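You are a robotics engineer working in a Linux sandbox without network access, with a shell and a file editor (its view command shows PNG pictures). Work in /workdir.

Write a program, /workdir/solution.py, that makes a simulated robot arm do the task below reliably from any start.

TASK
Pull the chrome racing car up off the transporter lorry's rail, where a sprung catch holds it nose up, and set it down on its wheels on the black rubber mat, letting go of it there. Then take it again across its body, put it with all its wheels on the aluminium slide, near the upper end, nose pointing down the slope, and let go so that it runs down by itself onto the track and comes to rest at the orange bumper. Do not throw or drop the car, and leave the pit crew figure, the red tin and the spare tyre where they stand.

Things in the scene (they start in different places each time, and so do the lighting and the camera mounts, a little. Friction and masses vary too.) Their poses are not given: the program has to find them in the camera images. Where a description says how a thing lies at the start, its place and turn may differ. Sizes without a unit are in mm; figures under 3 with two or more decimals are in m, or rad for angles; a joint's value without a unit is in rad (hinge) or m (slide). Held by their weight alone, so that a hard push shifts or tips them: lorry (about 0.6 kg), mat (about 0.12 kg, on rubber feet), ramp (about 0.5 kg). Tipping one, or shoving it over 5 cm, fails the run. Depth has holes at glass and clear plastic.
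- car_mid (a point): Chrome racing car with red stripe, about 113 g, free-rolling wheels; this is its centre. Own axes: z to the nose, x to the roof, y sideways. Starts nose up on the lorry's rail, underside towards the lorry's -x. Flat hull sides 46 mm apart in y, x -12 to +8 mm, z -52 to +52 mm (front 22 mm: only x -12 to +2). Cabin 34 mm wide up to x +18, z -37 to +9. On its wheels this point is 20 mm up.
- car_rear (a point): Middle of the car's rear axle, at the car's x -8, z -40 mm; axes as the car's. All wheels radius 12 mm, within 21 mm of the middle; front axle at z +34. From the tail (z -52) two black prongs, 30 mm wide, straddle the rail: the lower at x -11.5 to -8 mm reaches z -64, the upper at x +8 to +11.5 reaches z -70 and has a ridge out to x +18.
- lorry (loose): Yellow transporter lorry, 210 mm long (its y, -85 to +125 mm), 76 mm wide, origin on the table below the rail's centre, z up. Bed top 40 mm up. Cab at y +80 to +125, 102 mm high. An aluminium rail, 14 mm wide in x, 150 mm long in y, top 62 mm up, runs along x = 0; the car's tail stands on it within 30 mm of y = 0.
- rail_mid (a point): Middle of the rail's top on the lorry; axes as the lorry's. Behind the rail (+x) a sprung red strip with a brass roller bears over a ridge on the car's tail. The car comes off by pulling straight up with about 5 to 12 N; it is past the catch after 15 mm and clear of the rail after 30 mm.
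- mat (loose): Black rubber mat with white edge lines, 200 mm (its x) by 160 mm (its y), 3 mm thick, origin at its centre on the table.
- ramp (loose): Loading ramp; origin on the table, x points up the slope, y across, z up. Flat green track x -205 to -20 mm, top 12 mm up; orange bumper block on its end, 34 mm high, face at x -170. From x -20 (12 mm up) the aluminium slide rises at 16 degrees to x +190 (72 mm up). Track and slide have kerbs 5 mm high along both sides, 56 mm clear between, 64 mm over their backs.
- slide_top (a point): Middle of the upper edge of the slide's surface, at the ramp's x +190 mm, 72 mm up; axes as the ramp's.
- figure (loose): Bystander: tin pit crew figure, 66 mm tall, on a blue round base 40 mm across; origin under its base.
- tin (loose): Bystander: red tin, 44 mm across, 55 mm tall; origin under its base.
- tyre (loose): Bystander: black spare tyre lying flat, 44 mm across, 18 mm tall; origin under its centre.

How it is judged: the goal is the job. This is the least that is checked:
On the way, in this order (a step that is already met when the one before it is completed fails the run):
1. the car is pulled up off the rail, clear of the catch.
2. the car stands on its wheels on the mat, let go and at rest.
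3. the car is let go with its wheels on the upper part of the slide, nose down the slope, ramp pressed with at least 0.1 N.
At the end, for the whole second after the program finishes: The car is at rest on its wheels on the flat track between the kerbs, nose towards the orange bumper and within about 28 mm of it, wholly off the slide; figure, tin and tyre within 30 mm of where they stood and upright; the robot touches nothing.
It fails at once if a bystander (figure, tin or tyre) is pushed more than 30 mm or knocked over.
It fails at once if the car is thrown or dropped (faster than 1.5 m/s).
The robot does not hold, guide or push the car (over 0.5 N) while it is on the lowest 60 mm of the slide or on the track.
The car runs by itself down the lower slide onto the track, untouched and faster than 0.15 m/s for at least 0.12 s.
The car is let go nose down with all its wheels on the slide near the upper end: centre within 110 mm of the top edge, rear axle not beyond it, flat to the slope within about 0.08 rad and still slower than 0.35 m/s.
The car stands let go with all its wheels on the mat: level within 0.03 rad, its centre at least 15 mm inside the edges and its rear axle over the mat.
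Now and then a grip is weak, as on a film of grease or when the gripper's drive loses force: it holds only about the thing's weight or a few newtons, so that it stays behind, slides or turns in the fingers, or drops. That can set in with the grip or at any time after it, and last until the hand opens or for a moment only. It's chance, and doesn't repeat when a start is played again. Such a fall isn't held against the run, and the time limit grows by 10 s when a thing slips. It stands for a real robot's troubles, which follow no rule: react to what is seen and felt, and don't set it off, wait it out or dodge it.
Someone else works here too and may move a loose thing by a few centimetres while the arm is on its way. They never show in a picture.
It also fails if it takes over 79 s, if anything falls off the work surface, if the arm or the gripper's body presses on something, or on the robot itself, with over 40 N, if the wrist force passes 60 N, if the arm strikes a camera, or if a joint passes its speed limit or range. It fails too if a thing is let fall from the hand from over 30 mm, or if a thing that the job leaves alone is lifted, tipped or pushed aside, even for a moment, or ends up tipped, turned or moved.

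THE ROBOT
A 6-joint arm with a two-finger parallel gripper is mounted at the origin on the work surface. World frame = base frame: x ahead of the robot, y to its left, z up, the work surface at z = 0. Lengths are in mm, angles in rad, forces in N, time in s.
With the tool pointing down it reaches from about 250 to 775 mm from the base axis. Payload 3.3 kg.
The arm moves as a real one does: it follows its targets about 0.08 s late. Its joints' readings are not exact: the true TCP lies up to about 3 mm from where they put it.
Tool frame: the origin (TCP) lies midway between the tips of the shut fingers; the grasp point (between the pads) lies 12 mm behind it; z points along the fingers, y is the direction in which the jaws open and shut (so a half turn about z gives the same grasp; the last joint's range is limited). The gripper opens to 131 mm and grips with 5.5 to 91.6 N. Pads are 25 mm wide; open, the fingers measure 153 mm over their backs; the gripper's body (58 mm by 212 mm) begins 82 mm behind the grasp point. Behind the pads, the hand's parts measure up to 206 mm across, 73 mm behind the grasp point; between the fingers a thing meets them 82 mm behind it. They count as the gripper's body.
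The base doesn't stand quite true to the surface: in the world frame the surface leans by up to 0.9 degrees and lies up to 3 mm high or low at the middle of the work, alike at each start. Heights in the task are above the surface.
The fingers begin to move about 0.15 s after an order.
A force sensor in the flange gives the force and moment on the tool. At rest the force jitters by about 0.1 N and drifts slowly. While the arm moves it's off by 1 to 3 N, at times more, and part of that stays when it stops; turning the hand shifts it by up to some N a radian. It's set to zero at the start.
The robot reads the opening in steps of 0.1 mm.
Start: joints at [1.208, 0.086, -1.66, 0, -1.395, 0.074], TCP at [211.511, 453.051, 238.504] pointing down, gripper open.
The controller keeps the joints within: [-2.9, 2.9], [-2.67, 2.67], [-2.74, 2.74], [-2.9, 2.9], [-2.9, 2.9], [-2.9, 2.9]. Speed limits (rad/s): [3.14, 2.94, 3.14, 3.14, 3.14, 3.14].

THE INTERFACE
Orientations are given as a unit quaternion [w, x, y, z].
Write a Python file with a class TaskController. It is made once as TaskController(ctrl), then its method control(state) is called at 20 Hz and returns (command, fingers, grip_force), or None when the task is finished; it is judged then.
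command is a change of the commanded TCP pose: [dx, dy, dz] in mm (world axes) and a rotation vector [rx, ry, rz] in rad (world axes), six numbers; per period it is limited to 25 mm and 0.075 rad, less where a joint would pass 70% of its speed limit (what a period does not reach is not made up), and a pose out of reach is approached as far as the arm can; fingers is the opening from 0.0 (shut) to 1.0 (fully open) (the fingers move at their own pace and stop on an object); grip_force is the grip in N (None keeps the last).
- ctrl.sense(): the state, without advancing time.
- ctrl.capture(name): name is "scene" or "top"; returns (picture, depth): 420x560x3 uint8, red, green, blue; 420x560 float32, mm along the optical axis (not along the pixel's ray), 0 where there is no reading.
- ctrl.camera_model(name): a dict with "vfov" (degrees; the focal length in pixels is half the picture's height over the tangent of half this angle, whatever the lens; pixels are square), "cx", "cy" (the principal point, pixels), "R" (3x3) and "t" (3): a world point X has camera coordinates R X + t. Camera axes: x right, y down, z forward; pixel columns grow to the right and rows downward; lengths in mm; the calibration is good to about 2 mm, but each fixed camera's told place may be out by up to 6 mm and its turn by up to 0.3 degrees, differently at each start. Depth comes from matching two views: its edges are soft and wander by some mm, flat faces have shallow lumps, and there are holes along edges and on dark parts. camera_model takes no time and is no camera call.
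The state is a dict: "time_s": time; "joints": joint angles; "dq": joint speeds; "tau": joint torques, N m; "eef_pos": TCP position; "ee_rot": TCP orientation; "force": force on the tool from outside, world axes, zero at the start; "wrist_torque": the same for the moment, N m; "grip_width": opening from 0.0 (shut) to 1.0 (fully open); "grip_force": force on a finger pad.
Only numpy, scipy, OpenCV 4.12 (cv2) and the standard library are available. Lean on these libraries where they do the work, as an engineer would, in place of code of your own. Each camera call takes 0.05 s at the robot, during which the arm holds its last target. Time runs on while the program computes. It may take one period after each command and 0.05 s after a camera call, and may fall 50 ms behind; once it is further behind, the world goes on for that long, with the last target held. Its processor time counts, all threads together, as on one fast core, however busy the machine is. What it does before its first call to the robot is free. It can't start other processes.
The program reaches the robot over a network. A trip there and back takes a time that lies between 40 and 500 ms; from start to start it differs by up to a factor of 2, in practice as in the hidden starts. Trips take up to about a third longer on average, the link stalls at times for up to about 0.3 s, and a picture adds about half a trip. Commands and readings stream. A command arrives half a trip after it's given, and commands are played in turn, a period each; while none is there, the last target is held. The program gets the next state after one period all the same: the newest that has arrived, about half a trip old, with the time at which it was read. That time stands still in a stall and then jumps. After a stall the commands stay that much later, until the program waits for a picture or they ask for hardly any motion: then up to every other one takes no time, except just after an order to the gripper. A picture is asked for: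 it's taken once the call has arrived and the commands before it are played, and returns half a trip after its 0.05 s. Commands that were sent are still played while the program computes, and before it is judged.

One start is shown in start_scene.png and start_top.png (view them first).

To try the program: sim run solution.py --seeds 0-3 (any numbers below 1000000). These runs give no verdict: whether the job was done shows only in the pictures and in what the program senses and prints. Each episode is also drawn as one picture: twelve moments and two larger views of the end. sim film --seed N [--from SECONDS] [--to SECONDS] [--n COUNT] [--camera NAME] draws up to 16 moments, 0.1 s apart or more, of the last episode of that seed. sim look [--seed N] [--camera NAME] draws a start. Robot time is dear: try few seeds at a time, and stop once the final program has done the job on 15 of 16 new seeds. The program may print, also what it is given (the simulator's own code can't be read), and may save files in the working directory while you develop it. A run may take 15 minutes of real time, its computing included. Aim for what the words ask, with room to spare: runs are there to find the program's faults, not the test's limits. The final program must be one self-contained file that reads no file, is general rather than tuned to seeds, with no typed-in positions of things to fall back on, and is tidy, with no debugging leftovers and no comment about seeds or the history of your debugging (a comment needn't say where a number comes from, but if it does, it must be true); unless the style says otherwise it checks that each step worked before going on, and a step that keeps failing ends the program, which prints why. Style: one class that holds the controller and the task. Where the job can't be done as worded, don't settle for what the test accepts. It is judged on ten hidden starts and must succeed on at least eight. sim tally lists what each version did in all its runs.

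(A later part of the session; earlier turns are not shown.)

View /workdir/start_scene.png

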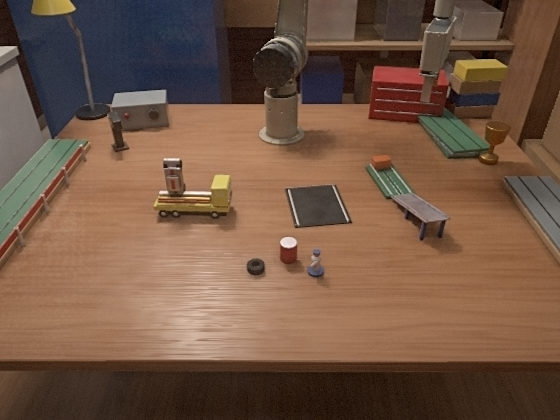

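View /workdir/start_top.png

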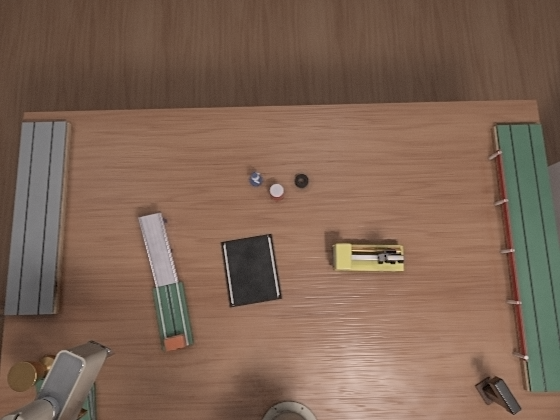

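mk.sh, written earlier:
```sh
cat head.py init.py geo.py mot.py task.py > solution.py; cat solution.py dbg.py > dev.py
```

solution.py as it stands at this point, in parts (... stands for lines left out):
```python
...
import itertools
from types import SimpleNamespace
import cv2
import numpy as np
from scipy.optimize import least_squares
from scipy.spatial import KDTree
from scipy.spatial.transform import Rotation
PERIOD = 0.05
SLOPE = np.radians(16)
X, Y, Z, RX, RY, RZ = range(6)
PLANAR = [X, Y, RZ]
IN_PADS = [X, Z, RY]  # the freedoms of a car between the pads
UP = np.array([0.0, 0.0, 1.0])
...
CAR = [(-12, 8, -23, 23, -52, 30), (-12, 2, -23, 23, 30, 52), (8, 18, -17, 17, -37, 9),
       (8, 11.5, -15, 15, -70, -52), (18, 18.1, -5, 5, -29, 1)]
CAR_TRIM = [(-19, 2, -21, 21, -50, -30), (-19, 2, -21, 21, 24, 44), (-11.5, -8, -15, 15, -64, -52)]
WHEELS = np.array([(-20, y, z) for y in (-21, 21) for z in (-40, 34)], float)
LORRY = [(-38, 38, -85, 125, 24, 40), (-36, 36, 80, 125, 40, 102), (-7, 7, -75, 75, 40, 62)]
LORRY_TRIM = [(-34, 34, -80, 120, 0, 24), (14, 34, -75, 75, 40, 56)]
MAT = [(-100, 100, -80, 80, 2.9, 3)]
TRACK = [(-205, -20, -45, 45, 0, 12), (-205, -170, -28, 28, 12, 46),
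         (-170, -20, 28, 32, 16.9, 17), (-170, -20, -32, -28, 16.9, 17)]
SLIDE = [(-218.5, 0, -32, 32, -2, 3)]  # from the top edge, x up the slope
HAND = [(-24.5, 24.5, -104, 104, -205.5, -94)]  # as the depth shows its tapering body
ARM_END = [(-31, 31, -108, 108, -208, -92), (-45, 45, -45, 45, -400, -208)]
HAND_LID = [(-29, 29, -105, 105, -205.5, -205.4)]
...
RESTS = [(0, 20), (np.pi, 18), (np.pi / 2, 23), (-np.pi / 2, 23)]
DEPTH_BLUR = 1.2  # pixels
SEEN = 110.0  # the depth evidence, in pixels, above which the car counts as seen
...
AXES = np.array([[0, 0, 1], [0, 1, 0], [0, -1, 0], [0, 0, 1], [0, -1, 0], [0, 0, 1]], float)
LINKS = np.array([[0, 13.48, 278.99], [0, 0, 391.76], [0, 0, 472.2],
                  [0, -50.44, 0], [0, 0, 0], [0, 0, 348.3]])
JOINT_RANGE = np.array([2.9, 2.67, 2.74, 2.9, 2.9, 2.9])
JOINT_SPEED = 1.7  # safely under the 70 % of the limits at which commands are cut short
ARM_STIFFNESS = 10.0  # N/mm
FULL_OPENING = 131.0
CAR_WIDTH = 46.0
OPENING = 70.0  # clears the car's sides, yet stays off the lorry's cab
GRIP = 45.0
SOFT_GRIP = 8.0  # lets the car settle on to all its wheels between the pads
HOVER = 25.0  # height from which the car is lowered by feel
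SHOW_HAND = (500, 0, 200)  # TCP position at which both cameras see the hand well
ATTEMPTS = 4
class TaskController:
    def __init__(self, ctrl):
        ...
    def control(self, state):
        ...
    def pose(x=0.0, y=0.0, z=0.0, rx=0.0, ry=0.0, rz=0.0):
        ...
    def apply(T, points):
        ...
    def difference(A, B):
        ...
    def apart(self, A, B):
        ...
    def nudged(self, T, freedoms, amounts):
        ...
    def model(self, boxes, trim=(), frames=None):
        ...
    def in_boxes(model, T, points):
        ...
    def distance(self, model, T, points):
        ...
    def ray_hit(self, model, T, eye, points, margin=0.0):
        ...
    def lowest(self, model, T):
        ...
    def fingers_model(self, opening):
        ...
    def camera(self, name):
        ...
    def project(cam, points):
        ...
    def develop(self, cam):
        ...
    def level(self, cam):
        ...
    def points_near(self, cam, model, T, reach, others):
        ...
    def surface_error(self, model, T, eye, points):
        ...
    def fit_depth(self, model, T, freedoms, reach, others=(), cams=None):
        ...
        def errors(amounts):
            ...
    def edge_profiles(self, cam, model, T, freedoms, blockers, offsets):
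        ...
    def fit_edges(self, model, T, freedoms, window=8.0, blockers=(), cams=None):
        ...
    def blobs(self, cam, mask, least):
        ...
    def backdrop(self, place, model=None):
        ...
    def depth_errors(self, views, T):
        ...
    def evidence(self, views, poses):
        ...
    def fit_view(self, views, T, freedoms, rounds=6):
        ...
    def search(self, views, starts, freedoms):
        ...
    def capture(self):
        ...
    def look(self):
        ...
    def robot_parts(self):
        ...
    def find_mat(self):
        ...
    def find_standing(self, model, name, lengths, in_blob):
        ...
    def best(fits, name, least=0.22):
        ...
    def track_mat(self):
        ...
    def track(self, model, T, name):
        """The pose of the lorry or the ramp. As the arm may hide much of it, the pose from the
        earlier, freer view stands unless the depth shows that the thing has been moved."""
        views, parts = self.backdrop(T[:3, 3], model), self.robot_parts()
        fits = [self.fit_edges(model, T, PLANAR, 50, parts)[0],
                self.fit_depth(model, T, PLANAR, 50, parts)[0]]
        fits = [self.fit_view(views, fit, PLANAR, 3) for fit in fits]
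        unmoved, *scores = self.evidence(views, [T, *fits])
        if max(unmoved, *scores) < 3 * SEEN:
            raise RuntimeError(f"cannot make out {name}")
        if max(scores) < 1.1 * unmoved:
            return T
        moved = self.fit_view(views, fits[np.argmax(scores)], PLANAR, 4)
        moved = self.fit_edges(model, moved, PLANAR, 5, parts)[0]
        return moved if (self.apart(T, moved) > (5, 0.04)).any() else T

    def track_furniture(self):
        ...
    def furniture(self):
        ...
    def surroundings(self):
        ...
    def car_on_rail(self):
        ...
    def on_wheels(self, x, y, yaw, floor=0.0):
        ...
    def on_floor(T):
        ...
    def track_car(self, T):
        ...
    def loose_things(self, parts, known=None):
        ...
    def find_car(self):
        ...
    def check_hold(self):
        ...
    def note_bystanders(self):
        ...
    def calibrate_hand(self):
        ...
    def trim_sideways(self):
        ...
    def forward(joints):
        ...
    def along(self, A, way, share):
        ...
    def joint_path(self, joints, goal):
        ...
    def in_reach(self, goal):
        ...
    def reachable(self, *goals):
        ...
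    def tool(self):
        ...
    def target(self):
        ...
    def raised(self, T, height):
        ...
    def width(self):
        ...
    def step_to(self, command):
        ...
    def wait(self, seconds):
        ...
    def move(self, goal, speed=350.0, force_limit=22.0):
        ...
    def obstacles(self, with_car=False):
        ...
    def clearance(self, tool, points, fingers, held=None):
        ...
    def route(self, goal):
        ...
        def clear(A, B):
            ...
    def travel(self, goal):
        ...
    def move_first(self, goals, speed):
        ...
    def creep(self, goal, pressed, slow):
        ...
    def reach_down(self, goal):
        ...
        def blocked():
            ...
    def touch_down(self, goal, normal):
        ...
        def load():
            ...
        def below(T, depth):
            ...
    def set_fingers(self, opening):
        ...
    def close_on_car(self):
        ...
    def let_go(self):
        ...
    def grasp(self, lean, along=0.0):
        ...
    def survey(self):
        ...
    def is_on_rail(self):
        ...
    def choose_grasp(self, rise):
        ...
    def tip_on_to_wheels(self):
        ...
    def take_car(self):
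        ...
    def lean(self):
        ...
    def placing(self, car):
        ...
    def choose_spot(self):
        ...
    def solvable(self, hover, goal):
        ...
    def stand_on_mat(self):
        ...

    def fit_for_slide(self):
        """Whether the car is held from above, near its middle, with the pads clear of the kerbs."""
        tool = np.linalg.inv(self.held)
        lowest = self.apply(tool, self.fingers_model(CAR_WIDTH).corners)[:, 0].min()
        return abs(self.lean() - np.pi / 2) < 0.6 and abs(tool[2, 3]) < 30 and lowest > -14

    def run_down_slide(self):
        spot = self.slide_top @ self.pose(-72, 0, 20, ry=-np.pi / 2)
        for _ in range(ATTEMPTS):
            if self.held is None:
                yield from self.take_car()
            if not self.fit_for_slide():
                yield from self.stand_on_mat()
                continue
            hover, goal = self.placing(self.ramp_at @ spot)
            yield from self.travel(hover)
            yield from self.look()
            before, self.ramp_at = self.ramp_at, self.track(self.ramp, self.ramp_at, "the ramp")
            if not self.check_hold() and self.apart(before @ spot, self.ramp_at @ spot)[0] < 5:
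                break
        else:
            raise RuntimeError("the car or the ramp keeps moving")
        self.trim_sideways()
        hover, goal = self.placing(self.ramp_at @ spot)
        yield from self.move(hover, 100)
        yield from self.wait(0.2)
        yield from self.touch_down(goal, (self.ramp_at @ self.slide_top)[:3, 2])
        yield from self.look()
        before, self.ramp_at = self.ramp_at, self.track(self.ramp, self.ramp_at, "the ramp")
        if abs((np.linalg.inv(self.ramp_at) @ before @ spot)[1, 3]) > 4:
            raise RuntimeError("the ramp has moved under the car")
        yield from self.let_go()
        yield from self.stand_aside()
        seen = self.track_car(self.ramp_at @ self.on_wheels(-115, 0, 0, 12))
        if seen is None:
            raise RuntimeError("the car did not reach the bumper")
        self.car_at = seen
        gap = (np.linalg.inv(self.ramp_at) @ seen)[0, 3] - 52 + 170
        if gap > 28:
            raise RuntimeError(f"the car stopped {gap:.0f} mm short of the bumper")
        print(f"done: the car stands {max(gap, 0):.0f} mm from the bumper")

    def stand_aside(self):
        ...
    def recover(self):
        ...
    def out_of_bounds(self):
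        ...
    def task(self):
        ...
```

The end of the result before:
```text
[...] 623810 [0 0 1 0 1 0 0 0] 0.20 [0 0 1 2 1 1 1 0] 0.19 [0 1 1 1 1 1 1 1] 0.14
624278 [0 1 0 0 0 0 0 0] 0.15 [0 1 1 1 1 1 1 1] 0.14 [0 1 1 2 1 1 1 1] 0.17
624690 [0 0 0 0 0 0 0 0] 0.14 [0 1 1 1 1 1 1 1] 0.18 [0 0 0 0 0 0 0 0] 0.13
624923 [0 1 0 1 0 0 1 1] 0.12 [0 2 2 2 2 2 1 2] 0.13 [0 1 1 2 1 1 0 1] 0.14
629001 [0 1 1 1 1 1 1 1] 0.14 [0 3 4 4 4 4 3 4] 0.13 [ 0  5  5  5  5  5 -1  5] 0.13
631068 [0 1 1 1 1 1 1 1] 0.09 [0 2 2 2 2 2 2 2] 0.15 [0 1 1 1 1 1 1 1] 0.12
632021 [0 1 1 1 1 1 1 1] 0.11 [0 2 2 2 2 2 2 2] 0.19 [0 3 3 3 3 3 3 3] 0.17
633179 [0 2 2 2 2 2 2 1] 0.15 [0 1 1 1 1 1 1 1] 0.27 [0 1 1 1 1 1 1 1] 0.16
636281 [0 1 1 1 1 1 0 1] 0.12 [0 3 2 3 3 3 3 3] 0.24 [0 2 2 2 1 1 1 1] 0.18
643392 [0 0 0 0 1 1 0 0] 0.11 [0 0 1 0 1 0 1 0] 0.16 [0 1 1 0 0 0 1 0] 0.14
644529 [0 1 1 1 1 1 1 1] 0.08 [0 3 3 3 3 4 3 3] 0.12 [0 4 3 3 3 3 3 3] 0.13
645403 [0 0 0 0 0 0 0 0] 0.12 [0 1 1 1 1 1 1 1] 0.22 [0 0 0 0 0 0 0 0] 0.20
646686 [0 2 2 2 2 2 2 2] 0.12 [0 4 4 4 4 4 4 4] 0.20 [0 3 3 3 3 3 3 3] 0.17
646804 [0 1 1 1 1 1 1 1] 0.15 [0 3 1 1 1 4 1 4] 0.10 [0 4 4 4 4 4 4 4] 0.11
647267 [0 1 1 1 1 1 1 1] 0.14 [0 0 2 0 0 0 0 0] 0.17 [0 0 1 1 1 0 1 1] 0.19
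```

```bash
cd /workdir; python3 - <<'E'
s=open('mot.py').read()
s=s.replace("> (5, 0.04)).any()","> (8, 0.05)).any()")
open('mot.py','w').write(s)
s=open('task.py').read()
s=s.replace('''            if not self.check_hold() and self.apart(before @ spot, self.ramp_at @ spot)[0] < 5:
                break
''','''            slipped = self.check_hold()
            if self.ramp_at is not before:
                yield from self.measure_ramp()
            elif not slipped:
                break
''')
s=s.replace('''    def run_down_slide(self):''','''    def measure_ramp(self):
        """Draws back over the mat, to see the ramp whole after it has been moved."""
        aside = self.target()
        aside[:3, 3] = *self.mat_at[:2, 3], 90
        yield from self.travel(aside)
        yield from self.look()
        self.ramp_at = self.fit_edges(self.ramp, self.ramp_at, PLANAR, 8, self.robot_parts())[0]

    def run_down_slide(self):''')
s=s.replace('''        if abs((np.linalg.inv(self.ramp_at) @ before @ spot)[1, 3]) > 4:
''','''        if self.ramp_at is not before:
''')
open('task.py','w').write(s)
E
sh mk.sh; awk 'length>100{print FILENAME": "FNR}' solution.py; sed -n '/finding things/,$p' solution.py
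```

```text
solution.py: 355
solution.py: 371
solution.py: 541
solution.py: 741
solution.py: 798
solution.py: 889
solution.py: 937
    # ------------------------------------------------------------------ finding things

    def capture(self):
        for cam in self.cams:
            cam.picture, cam.depth = self.ctrl.capture(cam.name)
            self.develop(cam)

    def look(self):
        """Lets the arm come to rest, then takes a picture with each camera."""
        yield from self.wait(0.25)
        self.capture()
        yield from self.wait(0.1)

    def robot_parts(self):
        """The hand, the fingers and a held car, as things that hide others."""
        tool = self.tool()
        parts = [(self.arm_end, tool), (self.fingers_model(self.width()), tool)]
        return parts if self.held is None else parts + [(self.car, tool @ self.held)]

    def find_mat(self):
        """Finds the mat as a dark patch, and brings the two cameras to agree on its place."""
        light = self.top.colour[..., 0]
        dark = self.top.valid & ~self.top.raised & (light < 0.6 * np.median(light[self.top.valid]))
        dark &= self.top.colour[..., 1] < 1.5 * 134
        dark = cv2.morphologyEx(dark.astype(np.uint8), cv2.MORPH_CLOSE, np.ones((3, 3), np.uint8))
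        fits = [self.fit_edges(self.mat, T @ self.pose(rz=turn), PLANAR, 25, cams=[self.top])
                for T, _, _ in self.blobs(self.top, dark, 800) for turn in (0, np.pi / 2)]
        self.mat_at = self.best(fits, "the mat", 0.42)
        seen = self.best([self.fit_edges(self.mat, self.mat_at, PLANAR, 24, cams=[self.scene])],
                         "the mat in the scene picture", 0.38)
        self.scene.pose = self.pose(*self.difference(seen, self.mat_at)[:2]) @ self.scene.pose
        self.develop(self.scene)

    def find_standing(self, model, name, lengths, in_blob):
        """Finds the lorry or the ramp among the patches that stand up from the table."""
        fits = []
        standing = self.top.raised & (self.top.cloud[..., 2] < 185)
        for T, length, _ in self.blobs(self.top, standing, 400):
            if lengths[0] < length < lengths[1]:
                ways = [self.fit_depth(model, T @ self.pose(rz=turn) @ in_blob, PLANAR, 30)
                        for turn in (0, np.pi)]
                fits.append(self.fit_edges(model, max(ways, key=lambda w: w[1])[0], PLANAR, 25))
        return self.best(fits, name)

    @staticmethod
    def best(fits, name, least=0.22):
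        T, quality = max(fits, key=lambda fit: fit[1], default=(None, 0))
        if quality < least:
            raise RuntimeError(f"cannot make out {name}")
        return T

    def track_mat(self):
        """Finds the mat again, which someone may have moved by some centimetres."""
        parts = self.robot_parts() + self.furniture()
        self.mat_at = self.best([self.fit_edges(self.mat, self.mat_at, PLANAR, window, parts)
                                 for window in (4, 50)], "the mat")

    def track(self, model, T, name):
        """The pose of the lorry or the ramp. As the arm may hide much of it, the pose from the
        earlier, freer view stands unless the depth shows that the thing has been moved."""
        views, parts = self.backdrop(T[:3, 3], model), self.robot_parts()
        fits = [self.fit_edges(model, T, PLANAR, 50, parts)[0],
                self.fit_depth(model, T, PLANAR, 50, parts)[0]]
        fits = [self.fit_view(views, fit, PLANAR, 3) for fit in fits]
        unmoved, *scores = self.evidence(views, [T, *fits])
        if max(unmoved, *scores) < 3 * SEEN:
            raise RuntimeError(f"cannot make out {name}")
        if max(scores) < 1.1 * unmoved:
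            return T
        moved = self.fit_view(views, fits[np.argmax(scores)], PLANAR, 4)
        moved = self.fit_edges(model, moved, PLANAR, 5, parts)[0]
        return moved if (self.apart(T, moved) > (8, 0.05)).any() else T

    def track_furniture(self):
        self.lorry_at = self.track(self.lorry, self.lorry_at, "the lorry")
        self.ramp_at = self.track(self.ramp, self.ramp_at, "the ramp")

    def furniture(self):
        return [(self.lorry, self.lorry_at), (self.ramp, self.ramp_at)]

    def surroundings(self):
        """All that is known and may hide the car."""
        return self.robot_parts()[:2] + self.furniture()

    def car_on_rail(self):
        """The car's pose if it stands on the lorry's rail, else None."""
        middle = self.lorry_at @ self.pose(z=114)
        views = self.backdrop(middle[:3, 3])
        starts = [middle @ self.pose(y=y) for y in range(-40, 41, 10)]
        T, score = self.search(views, starts, [Y])
        askew = self.fit_view(views, T, IN_PADS)
        if score < SEEN or (self.apart(T, askew) > (16, 0.3)).any():
            return None
        return self.fit_edges(self.car, T, [Y], 8, self.surroundings())[0]

    def on_wheels(self, x, y, yaw, floor=0.0):
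        """Pose of the car standing with its tail towards `yaw`."""
        return self.pose(x, y, floor + 20, rz=yaw) @ self.pose(ry=-np.pi / 2)

    @staticmethod
    def on_floor(T):
        """The freedoms of a thing that slides and turns about whichever of its axes is up."""
        up = int(np.argmax(abs(T[2, :3])))
        return [(up + 1) % 3, (up + 2) % 3, RX + up]

    def track_car(self, T):
        """Finds the car again near a pose in which it lay; None if it is not there."""
        freedoms = self.on_floor(T)
        starts = [self.nudged(T, freedoms[:2], shift)
                  for shift in itertools.product(range(-45, 46, 15), repeat=2)]
        T, score = self.search(self.backdrop(T[:3, 3]), starts, freedoms)
        if score < SEEN:
            return None
        return self.fit_edges(self.car, T, freedoms, 5, self.surroundings())[0]

    def loose_things(self, parts, known=None):
        """Mask of what stands in the top picture and is none of some parts and known points."""
        loose = self.top.raised & (self.top.cloud[..., 2] < 185)
        points = self.top.cloud[loose].astype(float)
        gaps = [self.distance(*part, points) for part in parts]
        if known is not None:
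            gaps.append(KDTree(known).query(points)[0] + 4)
        loose[loose] = np.min(gaps, axis=0) > 12
        return cv2.morphologyEx(loose.astype(np.uint8), cv2.MORPH_OPEN, np.ones((4, 4), np.uint8))

    def find_car(self):
        """Finds the car wherever and however it lies."""
        parts = self.surroundings()
        loose = self.loose_things(parts, self.bystanders)
        fits = []
        for patch, _, top in self.blobs(self.top, loose, 70):
            (x, y), yaw = patch[:2, 3], np.arctan2(patch[1, 0], patch[0, 0])
            if np.hypot(x, y) > 850:
                continue
            floor = 3.0 * (self.distance(self.mat, self.mat_at, patch[None, :3, 3])[0] < 4)
            views = self.backdrop(np.array([x, y, top / 2]))
            flat = [self.on_wheels(x, y, yaw + turn, floor + height - 20) @ self.pose(z=7, rz=roll)
                    for turn in (0, np.pi) for roll, height in RESTS]
            flat = [self.fit_view(views, T, self.on_floor(T)) for T in flat]
            scores = self.evidence(views, flat)
            T = flat[np.argmax(scores)]
            fits.append((self.fit_edges(self.car, T, self.on_floor(T), 5, parts)[0], scores.max()))
            askew = [self.raised(T, height) @ self.pose(ry=pitch) for T in flat
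                     for height in (0, 15, 35, 55) for pitch in (0, 0.45, -0.45)]
            on_end = [self.pose(x, y, top - 48, rz=yaw + turn) @ self.pose(ry=pitch)
                      for turn in np.arange(8) * np.pi / 4 for pitch in (0, -0.6, np.pi)]
            for starts in (askew, on_end):
                T, _ = self.search(views, starts, [X, Y, Z, RX, RY, RZ])
                T = self.fit_view(views, T, [X, Y, Z, RX, RY, RZ])
                fits.append((T, 0.85 * self.evidence(views, [T])[0]))
        return self.best(fits, "the car", 1.5 * SEEN)

    def check_hold(self):
        """Looks whether the car has slid or turned between the pads; True if it has."""
        tool = self.tool()
        expected, views = tool @ self.held, self.backdrop(tool[:3, 3])
        starts = [tool @ self.pose(z=-12, ry=turn) @ self.pose(z=12) @ self.held @ self.pose(z=slide)
                  for turn in np.arange(-1.8, 1.9, 0.3) for slide in (20, 0, -20, -40)]
        T, score = self.search(views, starts, IN_PADS)
        if (score < max(SEEN, self.evidence(views, [expected])[0] + 50)
                or (self.apart(expected, T) < (12, 0.2)).all()):
            return False
        print("the car has slipped between the pads")
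        self.held = np.linalg.inv(tool) @ T
        return True

    def note_bystanders(self):
        """Keeps a thinned cloud of all else that stands on the table."""
        loose = self.loose_things(self.surroundings() + [(self.car, self.car_at)])
        points = self.top.cloud[(loose > 0) & self.top.valid].astype(float)
        self.bystanders = points[np.unique(np.round(points / 6), axis=0, return_index=True)[1]]

    def calibrate_hand(self):
        """Shifts the table frame so that the upright hand is where the cameras see it."""
        tool = self.tool()
        seen = self.fit_depth(self.hand, tool, [X, Z], 22)[0]
        seen = self.fit_edges(self.hand, seen, [Y], 14, cams=[self.scene])[0]
        seen, support = self.fit_depth(self.hand, seen, [X, Z], 10)
        lid = self.fit_edges(self.model(HAND_LID), seen, [X], 4, cams=[self.top])[0]
        shift = (seen[:3, 3] + lid[:3, 3]) / 2 - tool[:3, 3]
        if support < 200 or np.linalg.norm(shift) > 22:
            raise RuntimeError("cannot make out the hand")
        self.table = self.table @ self.pose(*-shift)

    def trim_sideways(self):
        """Corrects the table frame across the held car, from where it and the hand are seen."""
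        tool = self.tool()
        car = tool @ self.held
        hand = self.fit_depth(self.hand, tool, [X, Z], 10)[0]
        shifts = [self.fit_edges(self.hand, hand, [Y], 6, cams=[self.scene])[0] - tool,
                  self.fit_edges(self.car, car, [Y], 6, self.surroundings())[0] - car,
                  self.fit_view(self.backdrop(car[:3, 3]), car, [X, Y, Z]) - car]
        across = car[:3, 1]
        shift = np.clip(np.median([across @ shift[:3, 3] for shift in shifts]), -4, 4)
        self.table = self.table @ self.pose(*-shift * across)

    # ------------------------------------------------------------------ moving

    @staticmethod
    def forward(joints):
        """TCP pose in the arm's frame, and its Jacobian."""
        R, p, axes, origins = np.eye(3), np.zeros(3), [], []
        for axis, link, angle in zip(AXES, LINKS, joints):
            axes.append(R @ axis)
            origins.append(p)
            R = R @ cv2.Rodrigues(axis * angle)[0]
            p = p + R @ link
        T = np.eye(4)
        T[:3, :3], T[:3, 3] = R * [-1, -1, 1], p
        return T, np.vstack([np.cross(axes, p - origins).T, np.transpose(axes)])

    def along(self, A, way, share):
        T = self.pose(*way * share)
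        T[:3, :3], T[:3, 3] = T[:3, :3] @ A[:3, :3], T[:3, 3] + A[:3, 3]
        return T

    def joint_path(self, joints, goal):
        """Joints along the straight way to a goal; None if it nears a limit or a singularity."""
        start = self.forward(joints)[0]
        way = self.difference(start, self.table @ goal)
        count = int(max(np.linalg.norm(way[:3]) / 45, np.linalg.norm(way[3:]) / 0.12)) + 2
        path = [joints]
        for share in np.linspace(0, 1, count + 1)[1:]:
            target = self.along(start, way, share)
            for _ in range(6):
                T, jacobian = self.forward(joints)
                step = np.linalg.solve(jacobian, self.difference(T, target))
                joints = joints + np.clip(step, -0.5, 0.5)
                if abs(step).max() < 0.01:
                    break
            else:
                return None
            if (abs(joints) > JOINT_RANGE - 0.08).any() or joints[2] > -0.25 or joints[4] > -0.3:
                return None
            path.append(joints)
        return np.array(path)

    def in_reach(self, goal):
        """A quick test: whether the wrist would be within the arm's length of the shoulder."""
        wrist = self.apply(self.table @ goal, -LINKS[5])
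        return np.linalg.norm(wrist - LINKS[0] * UP) < LINKS[1, 2] + LINKS[2, 2]

    def reachable(self, *goals):
        """The joints after passing through some poses; None if the arm cannot."""
        joints = self.joints
        for goal in goals:
            path = self.joint_path(joints, goal)
            if path is None:
                return None
            joints = path[-1]
        return joints

    def tool(self):
        """The measured TCP pose."""
        return np.linalg.inv(self.table) @ self.forward(self.state["joints"])[0]

    def target(self):
        """The commanded TCP pose."""
        return np.linalg.inv(self.table) @ self.command

    def raised(self, T, height):
        return self.pose(z=height) @ T

    def width(self):
        return self.state["grip_width"] * FULL_OPENING

    def step_to(self, command):
        step = self.difference(self.command, command)
        self.command = command
        yield step
        if self.held is not None and self.width() < CAR_WIDTH - 8:
            self.held = None
            raise RuntimeError("the car slipped out of the fingers")

    def wait(self, seconds):
        for _ in range(round(seconds / PERIOD)):
            yield from self.step_to(self.command)

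    def move(self, goal, speed=350.0, force_limit=22.0):
        """Goes straight to a pose, easing in and out; backs off if it meets something."""
        if (self.apart(self.target(), goal) < (0.1, 0.001)).all():
            return
        path = self.joint_path(self.joints, goal)
        if path is None:
            raise RuntimeError("a pose is out of the arm's reach")
        start, force = self.command, np.array(self.state["force"])
        way = self.difference(start, self.table @ goal)
        length, angle = np.linalg.norm(way.reshape(2, 3), axis=1)
        least = max(length / speed, angle / 1.3, 1e-3) / (len(path) - 1)
        times = np.r_[0, np.cumsum(np.maximum(abs(np.diff(path, axis=0)).max(1) / JOINT_SPEED,
                                              least))]
        cruise = np.ones(int(np.ceil(times[-1] / PERIOD)))
        pace = np.convolve(cruise, np.hanning(12 if speed > 150 else 8)[1:-1])
        knots = np.linspace(0, 1, len(path))
        shares = np.interp(np.cumsum(pace) / pace.sum() * times[-1], times, knots)
        for share in shares:
            self.joints = np.array([np.interp(share, knots, column) for column in path.T])
            yield from self.step_to(self.along(start, way, share))
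            if np.linalg.norm(self.state["force"] - force) > force_limit:
                back = self.along(self.tool(), -way, min(10 / max(length, 1), share))
                yield from self.move(back, force_limit=np.inf)
< truncated lines 309-436 >
...first finger to touch may still be pushing the car over
            if self.width() > CAR_WIDTH + 1:
                yield from self.wait(PERIOD)
        if abs(self.width() - CAR_WIDTH) > 4:
            raise RuntimeError(f"the fingers closed to {self.width():.0f} mm, not on the hull")
        self.grip = GRIP
        yield from self.wait(0.3)
        held = np.linalg.inv(self.tool()) @ self.car_at
        pitch = self.pose(ry=np.arctan2(held[0, 2], held[2, 2]))
        held[:3, :3] = (pitch @ self.pose(rz=np.pi * (held[1, 1] < 0)))[:3, :3]
        held[1, 3] = 0  # the pads centre the car and square it to themselves
        self.held = held

    def let_go(self):
        self.car_at, self.held = self.tool() @ self.held, None
        yield from self.set_fingers(OPENING)

    # ------------------------------------------------------------------ the task

    def grasp(self, lean, along=0.0):
        """TCP pose in the car's frame: across the hull, `along` ahead of the centre of mass.

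        The hand comes from the nose at lean 0, and from the roof at a quarter turn.
        """
        depth = 4 if np.sin(lean) > 0 else -1  # keeps the pads off the floor and the kerbs
        return self.pose(depth, 0, along - 3, ry=lean) @ self.pose(rx=np.pi) @ self.pose(z=12)

    def survey(self):
        """Levels the cameras, finds the things, and shows the hand to the cameras."""
        self.capture()
        moves = [self.difference(np.eye(4), self.level(cam)) for cam in self.cams]
        self.table = np.linalg.inv(self.pose(*np.mean(moves, axis=0)))
        self.find_mat()
        self.ramp_at = self.find_standing(self.ramp, "the ramp", (360, 520), self.pose(7.5))
        self.lorry_at = self.find_standing(self.lorry, "the lorry", (190, 350),
                                           self.pose(-20, rz=-np.pi / 2))
        self.car_at = self.car_on_rail()
        if self.car_at is None:
            raise RuntimeError("cannot make out the car on the rail")
        self.note_bystanders()
        self.opening = OPENING
        yield from self.travel(self.pose(*SHOW_HAND, rx=np.pi))
        yield from self.look()
        self.calibrate_hand()

    def is_on_rail(self):
        x, _, z = self.apply(np.linalg.inv(self.lorry_at), self.car_at[:3, 3])
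        return abs(x) < 3 and abs(z - 114) < 3 and self.car_at[2, 2] > 0.99

    def choose_grasp(self, rise):
        """The grasp nearest to the car's roof that is clear and in reach, also `rise` above it."""
        if self.car_at[2, 2] > 0.9:  # nose up: a hand that leans further would hide the car
            leans = range(35, 10, -5)
        else:
            leans = sorted(range(-85, 270, 5), key=lambda lean: abs(lean - 90))
        points, fingers = self.obstacles(), self.fingers_model(OPENING)
        flips = (0,) if self.is_on_rail() else (0, np.pi)
        for along, lean, flip in itertools.product((0, -22, 20), np.radians(leans), flips):
            grasp = self.grasp(lean, along) @ self.pose(rz=flip)
            goal = self.car_at @ grasp
            if (goal[2, 2] < -0.42 and self.in_reach(self.raised(goal, rise + 10))
                    and self.lowest(fingers, goal)[2] > 2
                    and all(self.clearance(self.raised(goal, up), points, fingers) > 4
                            for up in (0, 15, 30))):
                stops = self.route(self.raised(goal, rise))
                if stops and self.reachable(*stops, self.raised(goal, rise + 8), goal) is not None:
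                    return grasp
        raise RuntimeError("the car cannot be reached where it lies")

    def tip_on_to_wheels(self):
        """Rolls the car off its side, pushing its roof along an arc with the shut fingers."""
        roof = self.car_at[:3, 0]
        pivot = (self.pose(*self.car_at[:3, 3], rz=np.arctan2(roof[1], roof[0]))
                 @ self.pose(-20, 0, -21))
        along = (np.linalg.inv(pivot) @ self.car_at @ self.pose(z=-10))[1, 3]
        turn = self.pose(rz=np.pi * (pivot[0, 0] < 0)) @ self.pose(rx=np.pi)
        tips = [(50, 29), (34, 29), *((45 * np.sin(a), 45 * np.cos(a)) for a in (0.6, 0.3, 0, -0.25))]
        start, *arc = [pivot @ self.pose(x + 12.5, along, z) @ turn for x, z in tips]
        points, landing = self.obstacles(), pivot @ self.pose(ry=-np.pi / 2) @ np.linalg.inv(pivot)
        if min(self.clearance(start, points, self.fingers_model(0)),
               self.distance(self.car, landing @ self.car_at, points).min()) < 2:
            raise RuntimeError("no room to tip the car on to its wheels")
        self.opening = 0.0
        yield from self.travel(self.raised(start, 60))
        yield from self.reach_down(start)
        for T in arc:
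            yield from self.move(T, 60, 12)
        yield from self.recover()
        if abs(self.car_at[2, 1]) > 0.8:
            raise RuntimeError("the car still lies on its side")

    def take_car(self):
        """Goes above the car, looks again, closes on it and lifts it."""
        if abs(self.car_at[2, 1]) > 0.8:
            yield from self.tip_on_to_wheels()
        on_rail = self.is_on_rail()
        rise = 85 if abs(self.car_at[2, 2]) > 0.7 else 55
        for _ in range(ATTEMPTS):
            grasp = self.choose_grasp(rise)
            yield from self.travel(self.raised(self.car_at @ grasp, rise))
            yield from self.look()
            if on_rail:
                self.lorry_at = self.track(self.lorry, self.lorry_at, "the lorry")
            seen = self.car_on_rail() if on_rail else self.track_car(self.car_at)
            if seen is None:
                raise RuntimeError("the car is no longer where it was")
            shift, turn = self.apart(self.car_at, seen)
            if on_rail or shift > 4 or turn > 0.08:  # else the earlier, freer view is the better
                self.car_at = seen
            if shift < 8:
                break
        goal = self.car_at @ grasp
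        yield from self.move(self.raised(goal, rise - 8))
        yield from self.reach_down(goal)
        yield from self.close_on_car()
        if on_rail:
            yield from self.move(self.raised(goal, 32), 45)
        yield from self.move(self.raised(goal, rise), 150)
        if on_rail:
            yield from self.look()
            self.check_hold()

    def lean(self):
        """The hand's lean on the held car, as in `grasp`."""
        return (np.arctan2(-self.held[2, 0], -self.held[2, 2]) + np.pi / 2) % (2 * np.pi) - np.pi / 2

    def placing(self, car):
        """TCP poses that put the held car at a pose: the hover before it, and the last.

        Where the hand would have to lie too flat, it comes as near as it may, and the car
        turns the rest of the way between the pads as it is pressed down.
        """
        tool, lean = np.linalg.inv(self.held), self.lean()
        short = np.clip(lean, *np.radians([20, 160])) - lean if not 0.25 < lean < 2.89 else 0.0
        pads = self.pose(*self.apply(tool, -12 * UP))
        goal = pads @ self.pose(ry=short) @ np.linalg.inv(pads) @ tool
        floor = self.pose(z=20) @ self.pose(ry=-np.pi / 2)  # the car's frame, from its floor
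        goal = floor @ goal
        goal = self.raised(goal, max(3 - self.lowest(self.fingers_model(CAR_WIDTH), goal)[2], 0))
        sag = max(-self.lowest(self.car, goal @ self.held)[2], 0)
        draw = -0.8 * sag * np.sign(short)  # the hand draws away from the end that lands first
        hover, goal = self.pose(-draw, 0, HOVER + sag) @ goal, self.pose(draw) @ goal
        return [car @ np.linalg.inv(floor) @ T for T in (hover, goal)]

    def choose_spot(self):
        """A pose for the car, in the mat's frame, that leaves the hand room now and after."""
        x, y = self.mat_at[:2, 3]
        from_tail = self.lean() > 1.9
        points, fingers = self.obstacles(), self.fingers_model(OPENING)
        hover_goal = self.placing(np.eye(4))
        options = []
        for turn, (dx, dy) in itertools.product(
                (0.6, -0.6, 0.8, -0.8, 1.0, -1.0, 1.3, -1.3),
                ((0, 0), (20, 0), (-20, 0), (0, 15), (0, -15), (20, 15), (20, -15))):
            car = self.on_wheels(x + dx, y + dy, np.arctan2(y, x) + turn + np.pi * from_tail, 3)
            room = min(40, *(self.clearance(car @ T, points, fingers)
                             for T in (hover_goal[1], self.grasp(np.pi / 2))))
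            options.append((room - 8 * abs(turn) - 0.3 * np.hypot(dx, dy), room, car))
        for _, room, car in sorted(options, key=lambda option: -option[0]):
            hover, goal = (car @ T for T in hover_goal)
            if room > 10 and self.solvable(hover, goal):
                return np.linalg.inv(self.mat_at) @ car
        raise RuntimeError("no room to stand the car on the mat")

    def solvable(self, hover, goal):
        stops = self.route(hover)
        return stops is not None and self.reachable(*stops, goal) is not None

    def stand_on_mat(self):
        if self.held is None:
            yield from self.take_car()
        for _ in range(ATTEMPTS):
            spot = self.choose_spot()
            hover, goal = self.placing(self.mat_at @ spot)
            yield from self.travel(hover)
            yield from self.look()
            before = self.mat_at
            self.track_mat()
            if not self.check_hold() and self.apart(before, self.mat_at)[0] < 12:
                break
        else:
            raise RuntimeError("the car or the mat keeps moving")
        yield from self.touch_down(goal, UP)
        yield from self.let_go()
        yield from self.move_first([self.raised(self.target(), up) @ self.pose(z=-back)
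                                    for up, back in ((35, 45), (45, 20), (55, 0))], 150)
        yield from self.look()
        self.track_mat()
        standing = self.mat_at @ spot
        standing[:2, 3] = self.car_at[:2, 3]
        seen = self.track_car(standing)
        if seen is None or (abs(self.apply(np.linalg.inv(self.mat_at) @ seen, WHEELS)[:, :2])
                            > (97, 77)).any():
            raise RuntimeError("the car is not standing on the mat")
        self.car_at = seen

    def fit_for_slide(self):
        """Whether the car is held from above, near its middle, with the pads clear of the kerbs."""
        tool = np.linalg.inv(self.held)
        lowest = self.apply(tool, self.fingers_model(CAR_WIDTH).corners)[:, 0].min()
        return abs(self.lean() - np.pi / 2) < 0.6 and abs(tool[2, 3]) < 30 and lowest > -14

    def measure_ramp(self):
        """Draws back over the mat, to see the ramp whole after it has been moved."""
        aside = self.target()
        aside[:3, 3] = *self.mat_at[:2, 3], 90
        yield from self.travel(aside)
        yield from self.look()
        self.ramp_at = self.fit_edges(self.ramp, self.ramp_at, PLANAR, 8, self.robot_parts())[0]

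    def run_down_slide(self):
        spot = self.slide_top @ self.pose(-72, 0, 20, ry=-np.pi / 2)
        for _ in range(ATTEMPTS):
            if self.held is None:
                yield from self.take_car()
            if not self.fit_for_slide():
                yield from self.stand_on_mat()
                continue
            hover, goal = self.placing(self.ramp_at @ spot)
            yield from self.travel(hover)
            yield from self.look()
            before, self.ramp_at = self.ramp_at, self.track(self.ramp, self.ramp_at, "the ramp")
            slipped = self.check_hold()
            if self.ramp_at is not before:
                yield from self.measure_ramp()
            elif not slipped:
                break
        else:
            raise RuntimeError("the car or the ramp keeps moving")
        self.trim_sideways()
        hover, goal = self.placing(self.ramp_at @ spot)
        yield from self.move(hover, 100)
        yield from self.wait(0.2)
        yield from self.touch_down(goal, (self.ramp_at @ self.slide_top)[:3, 2])
        yield from self.look()
        before, self.ramp_at = self.ramp_at, self.track(self.ramp, self.ramp_at, "the ramp")
        if self.ramp_at is not before:
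            raise RuntimeError("the ramp has moved under the car")
        yield from self.let_go()
        yield from self.stand_aside()
        seen = self.track_car(self.ramp_at @ self.on_wheels(-115, 0, 0, 12))
        if seen is None:
            raise RuntimeError("the car did not reach the bumper")
        self.car_at = seen
        gap = (np.linalg.inv(self.ramp_at) @ seen)[0, 3] - 52 + 170
        if gap > 28:
            raise RuntimeError(f"the car stopped {gap:.0f} mm short of the bumper")
        print(f"done: the car stands {max(gap, 0):.0f} mm from the bumper")

    def stand_aside(self):
        """Takes the empty hand out of the cameras' way, to the nearer side, and looks."""
        x, y, z = self.home[:3, 3]
        y = np.copysign(y, self.command[1, 3])
        here = self.target()
        yield from self.move_first([self.raised(here, max(height - here[2, 3], 0))
                                    for height in range(200, 0, -20)], 250)
        yield from self.travel(self.pose(x, y, z, rz=np.arctan2(y, x)) @ self.pose(rx=np.pi))
        yield from self.look()

    def recover(self):
        """After a failed step: lifts a car that is still held, or else finds it anew."""
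        if self.held is not None:
            self.grip = GRIP
            yield from self.wait(0.3)
            yield from self.move(self.raised(self.target(), HOVER), 100)
            yield from self.look()
            self.track_furniture()
            self.check_hold()
            return
        yield from self.set_fingers(OPENING)
        yield from self.stand_aside()
        self.track_furniture()
        self.track_mat()
        on_rail = self.car_on_rail()
        self.car_at = self.find_car() if on_rail is None else on_rail
        self.note_bystanders()

    def out_of_bounds(self):
        """Whether the car is on the track or the lower slide, where it must not be touched."""
        x, y, _ = self.apply(np.linalg.inv(self.ramp_at), self.car_at[:3, 3])
        return self.held is None and -205 < x < 45 and abs(y) < 35

    def task(self):
        try:
            yield from self.survey()
        except RuntimeError as trouble:
            print(f"stopped: {trouble}")
            return
        for step in (self.stand_on_mat, self.run_down_slide):
            for attempt in range(ATTEMPTS):
                try:
                    if attempt:
                        yield from self.recover()
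                        if self.out_of_bounds():
                            print("stopped: the car is on the track, where it must be left alone")
                            return
                    yield from step()
                    break
                except RuntimeError as trouble:
                    print(f"{step.__name__}: {trouble}")
            else:
                print(f"stopped: {step.__name__} failed {ATTEMPTS} times")
                return
```

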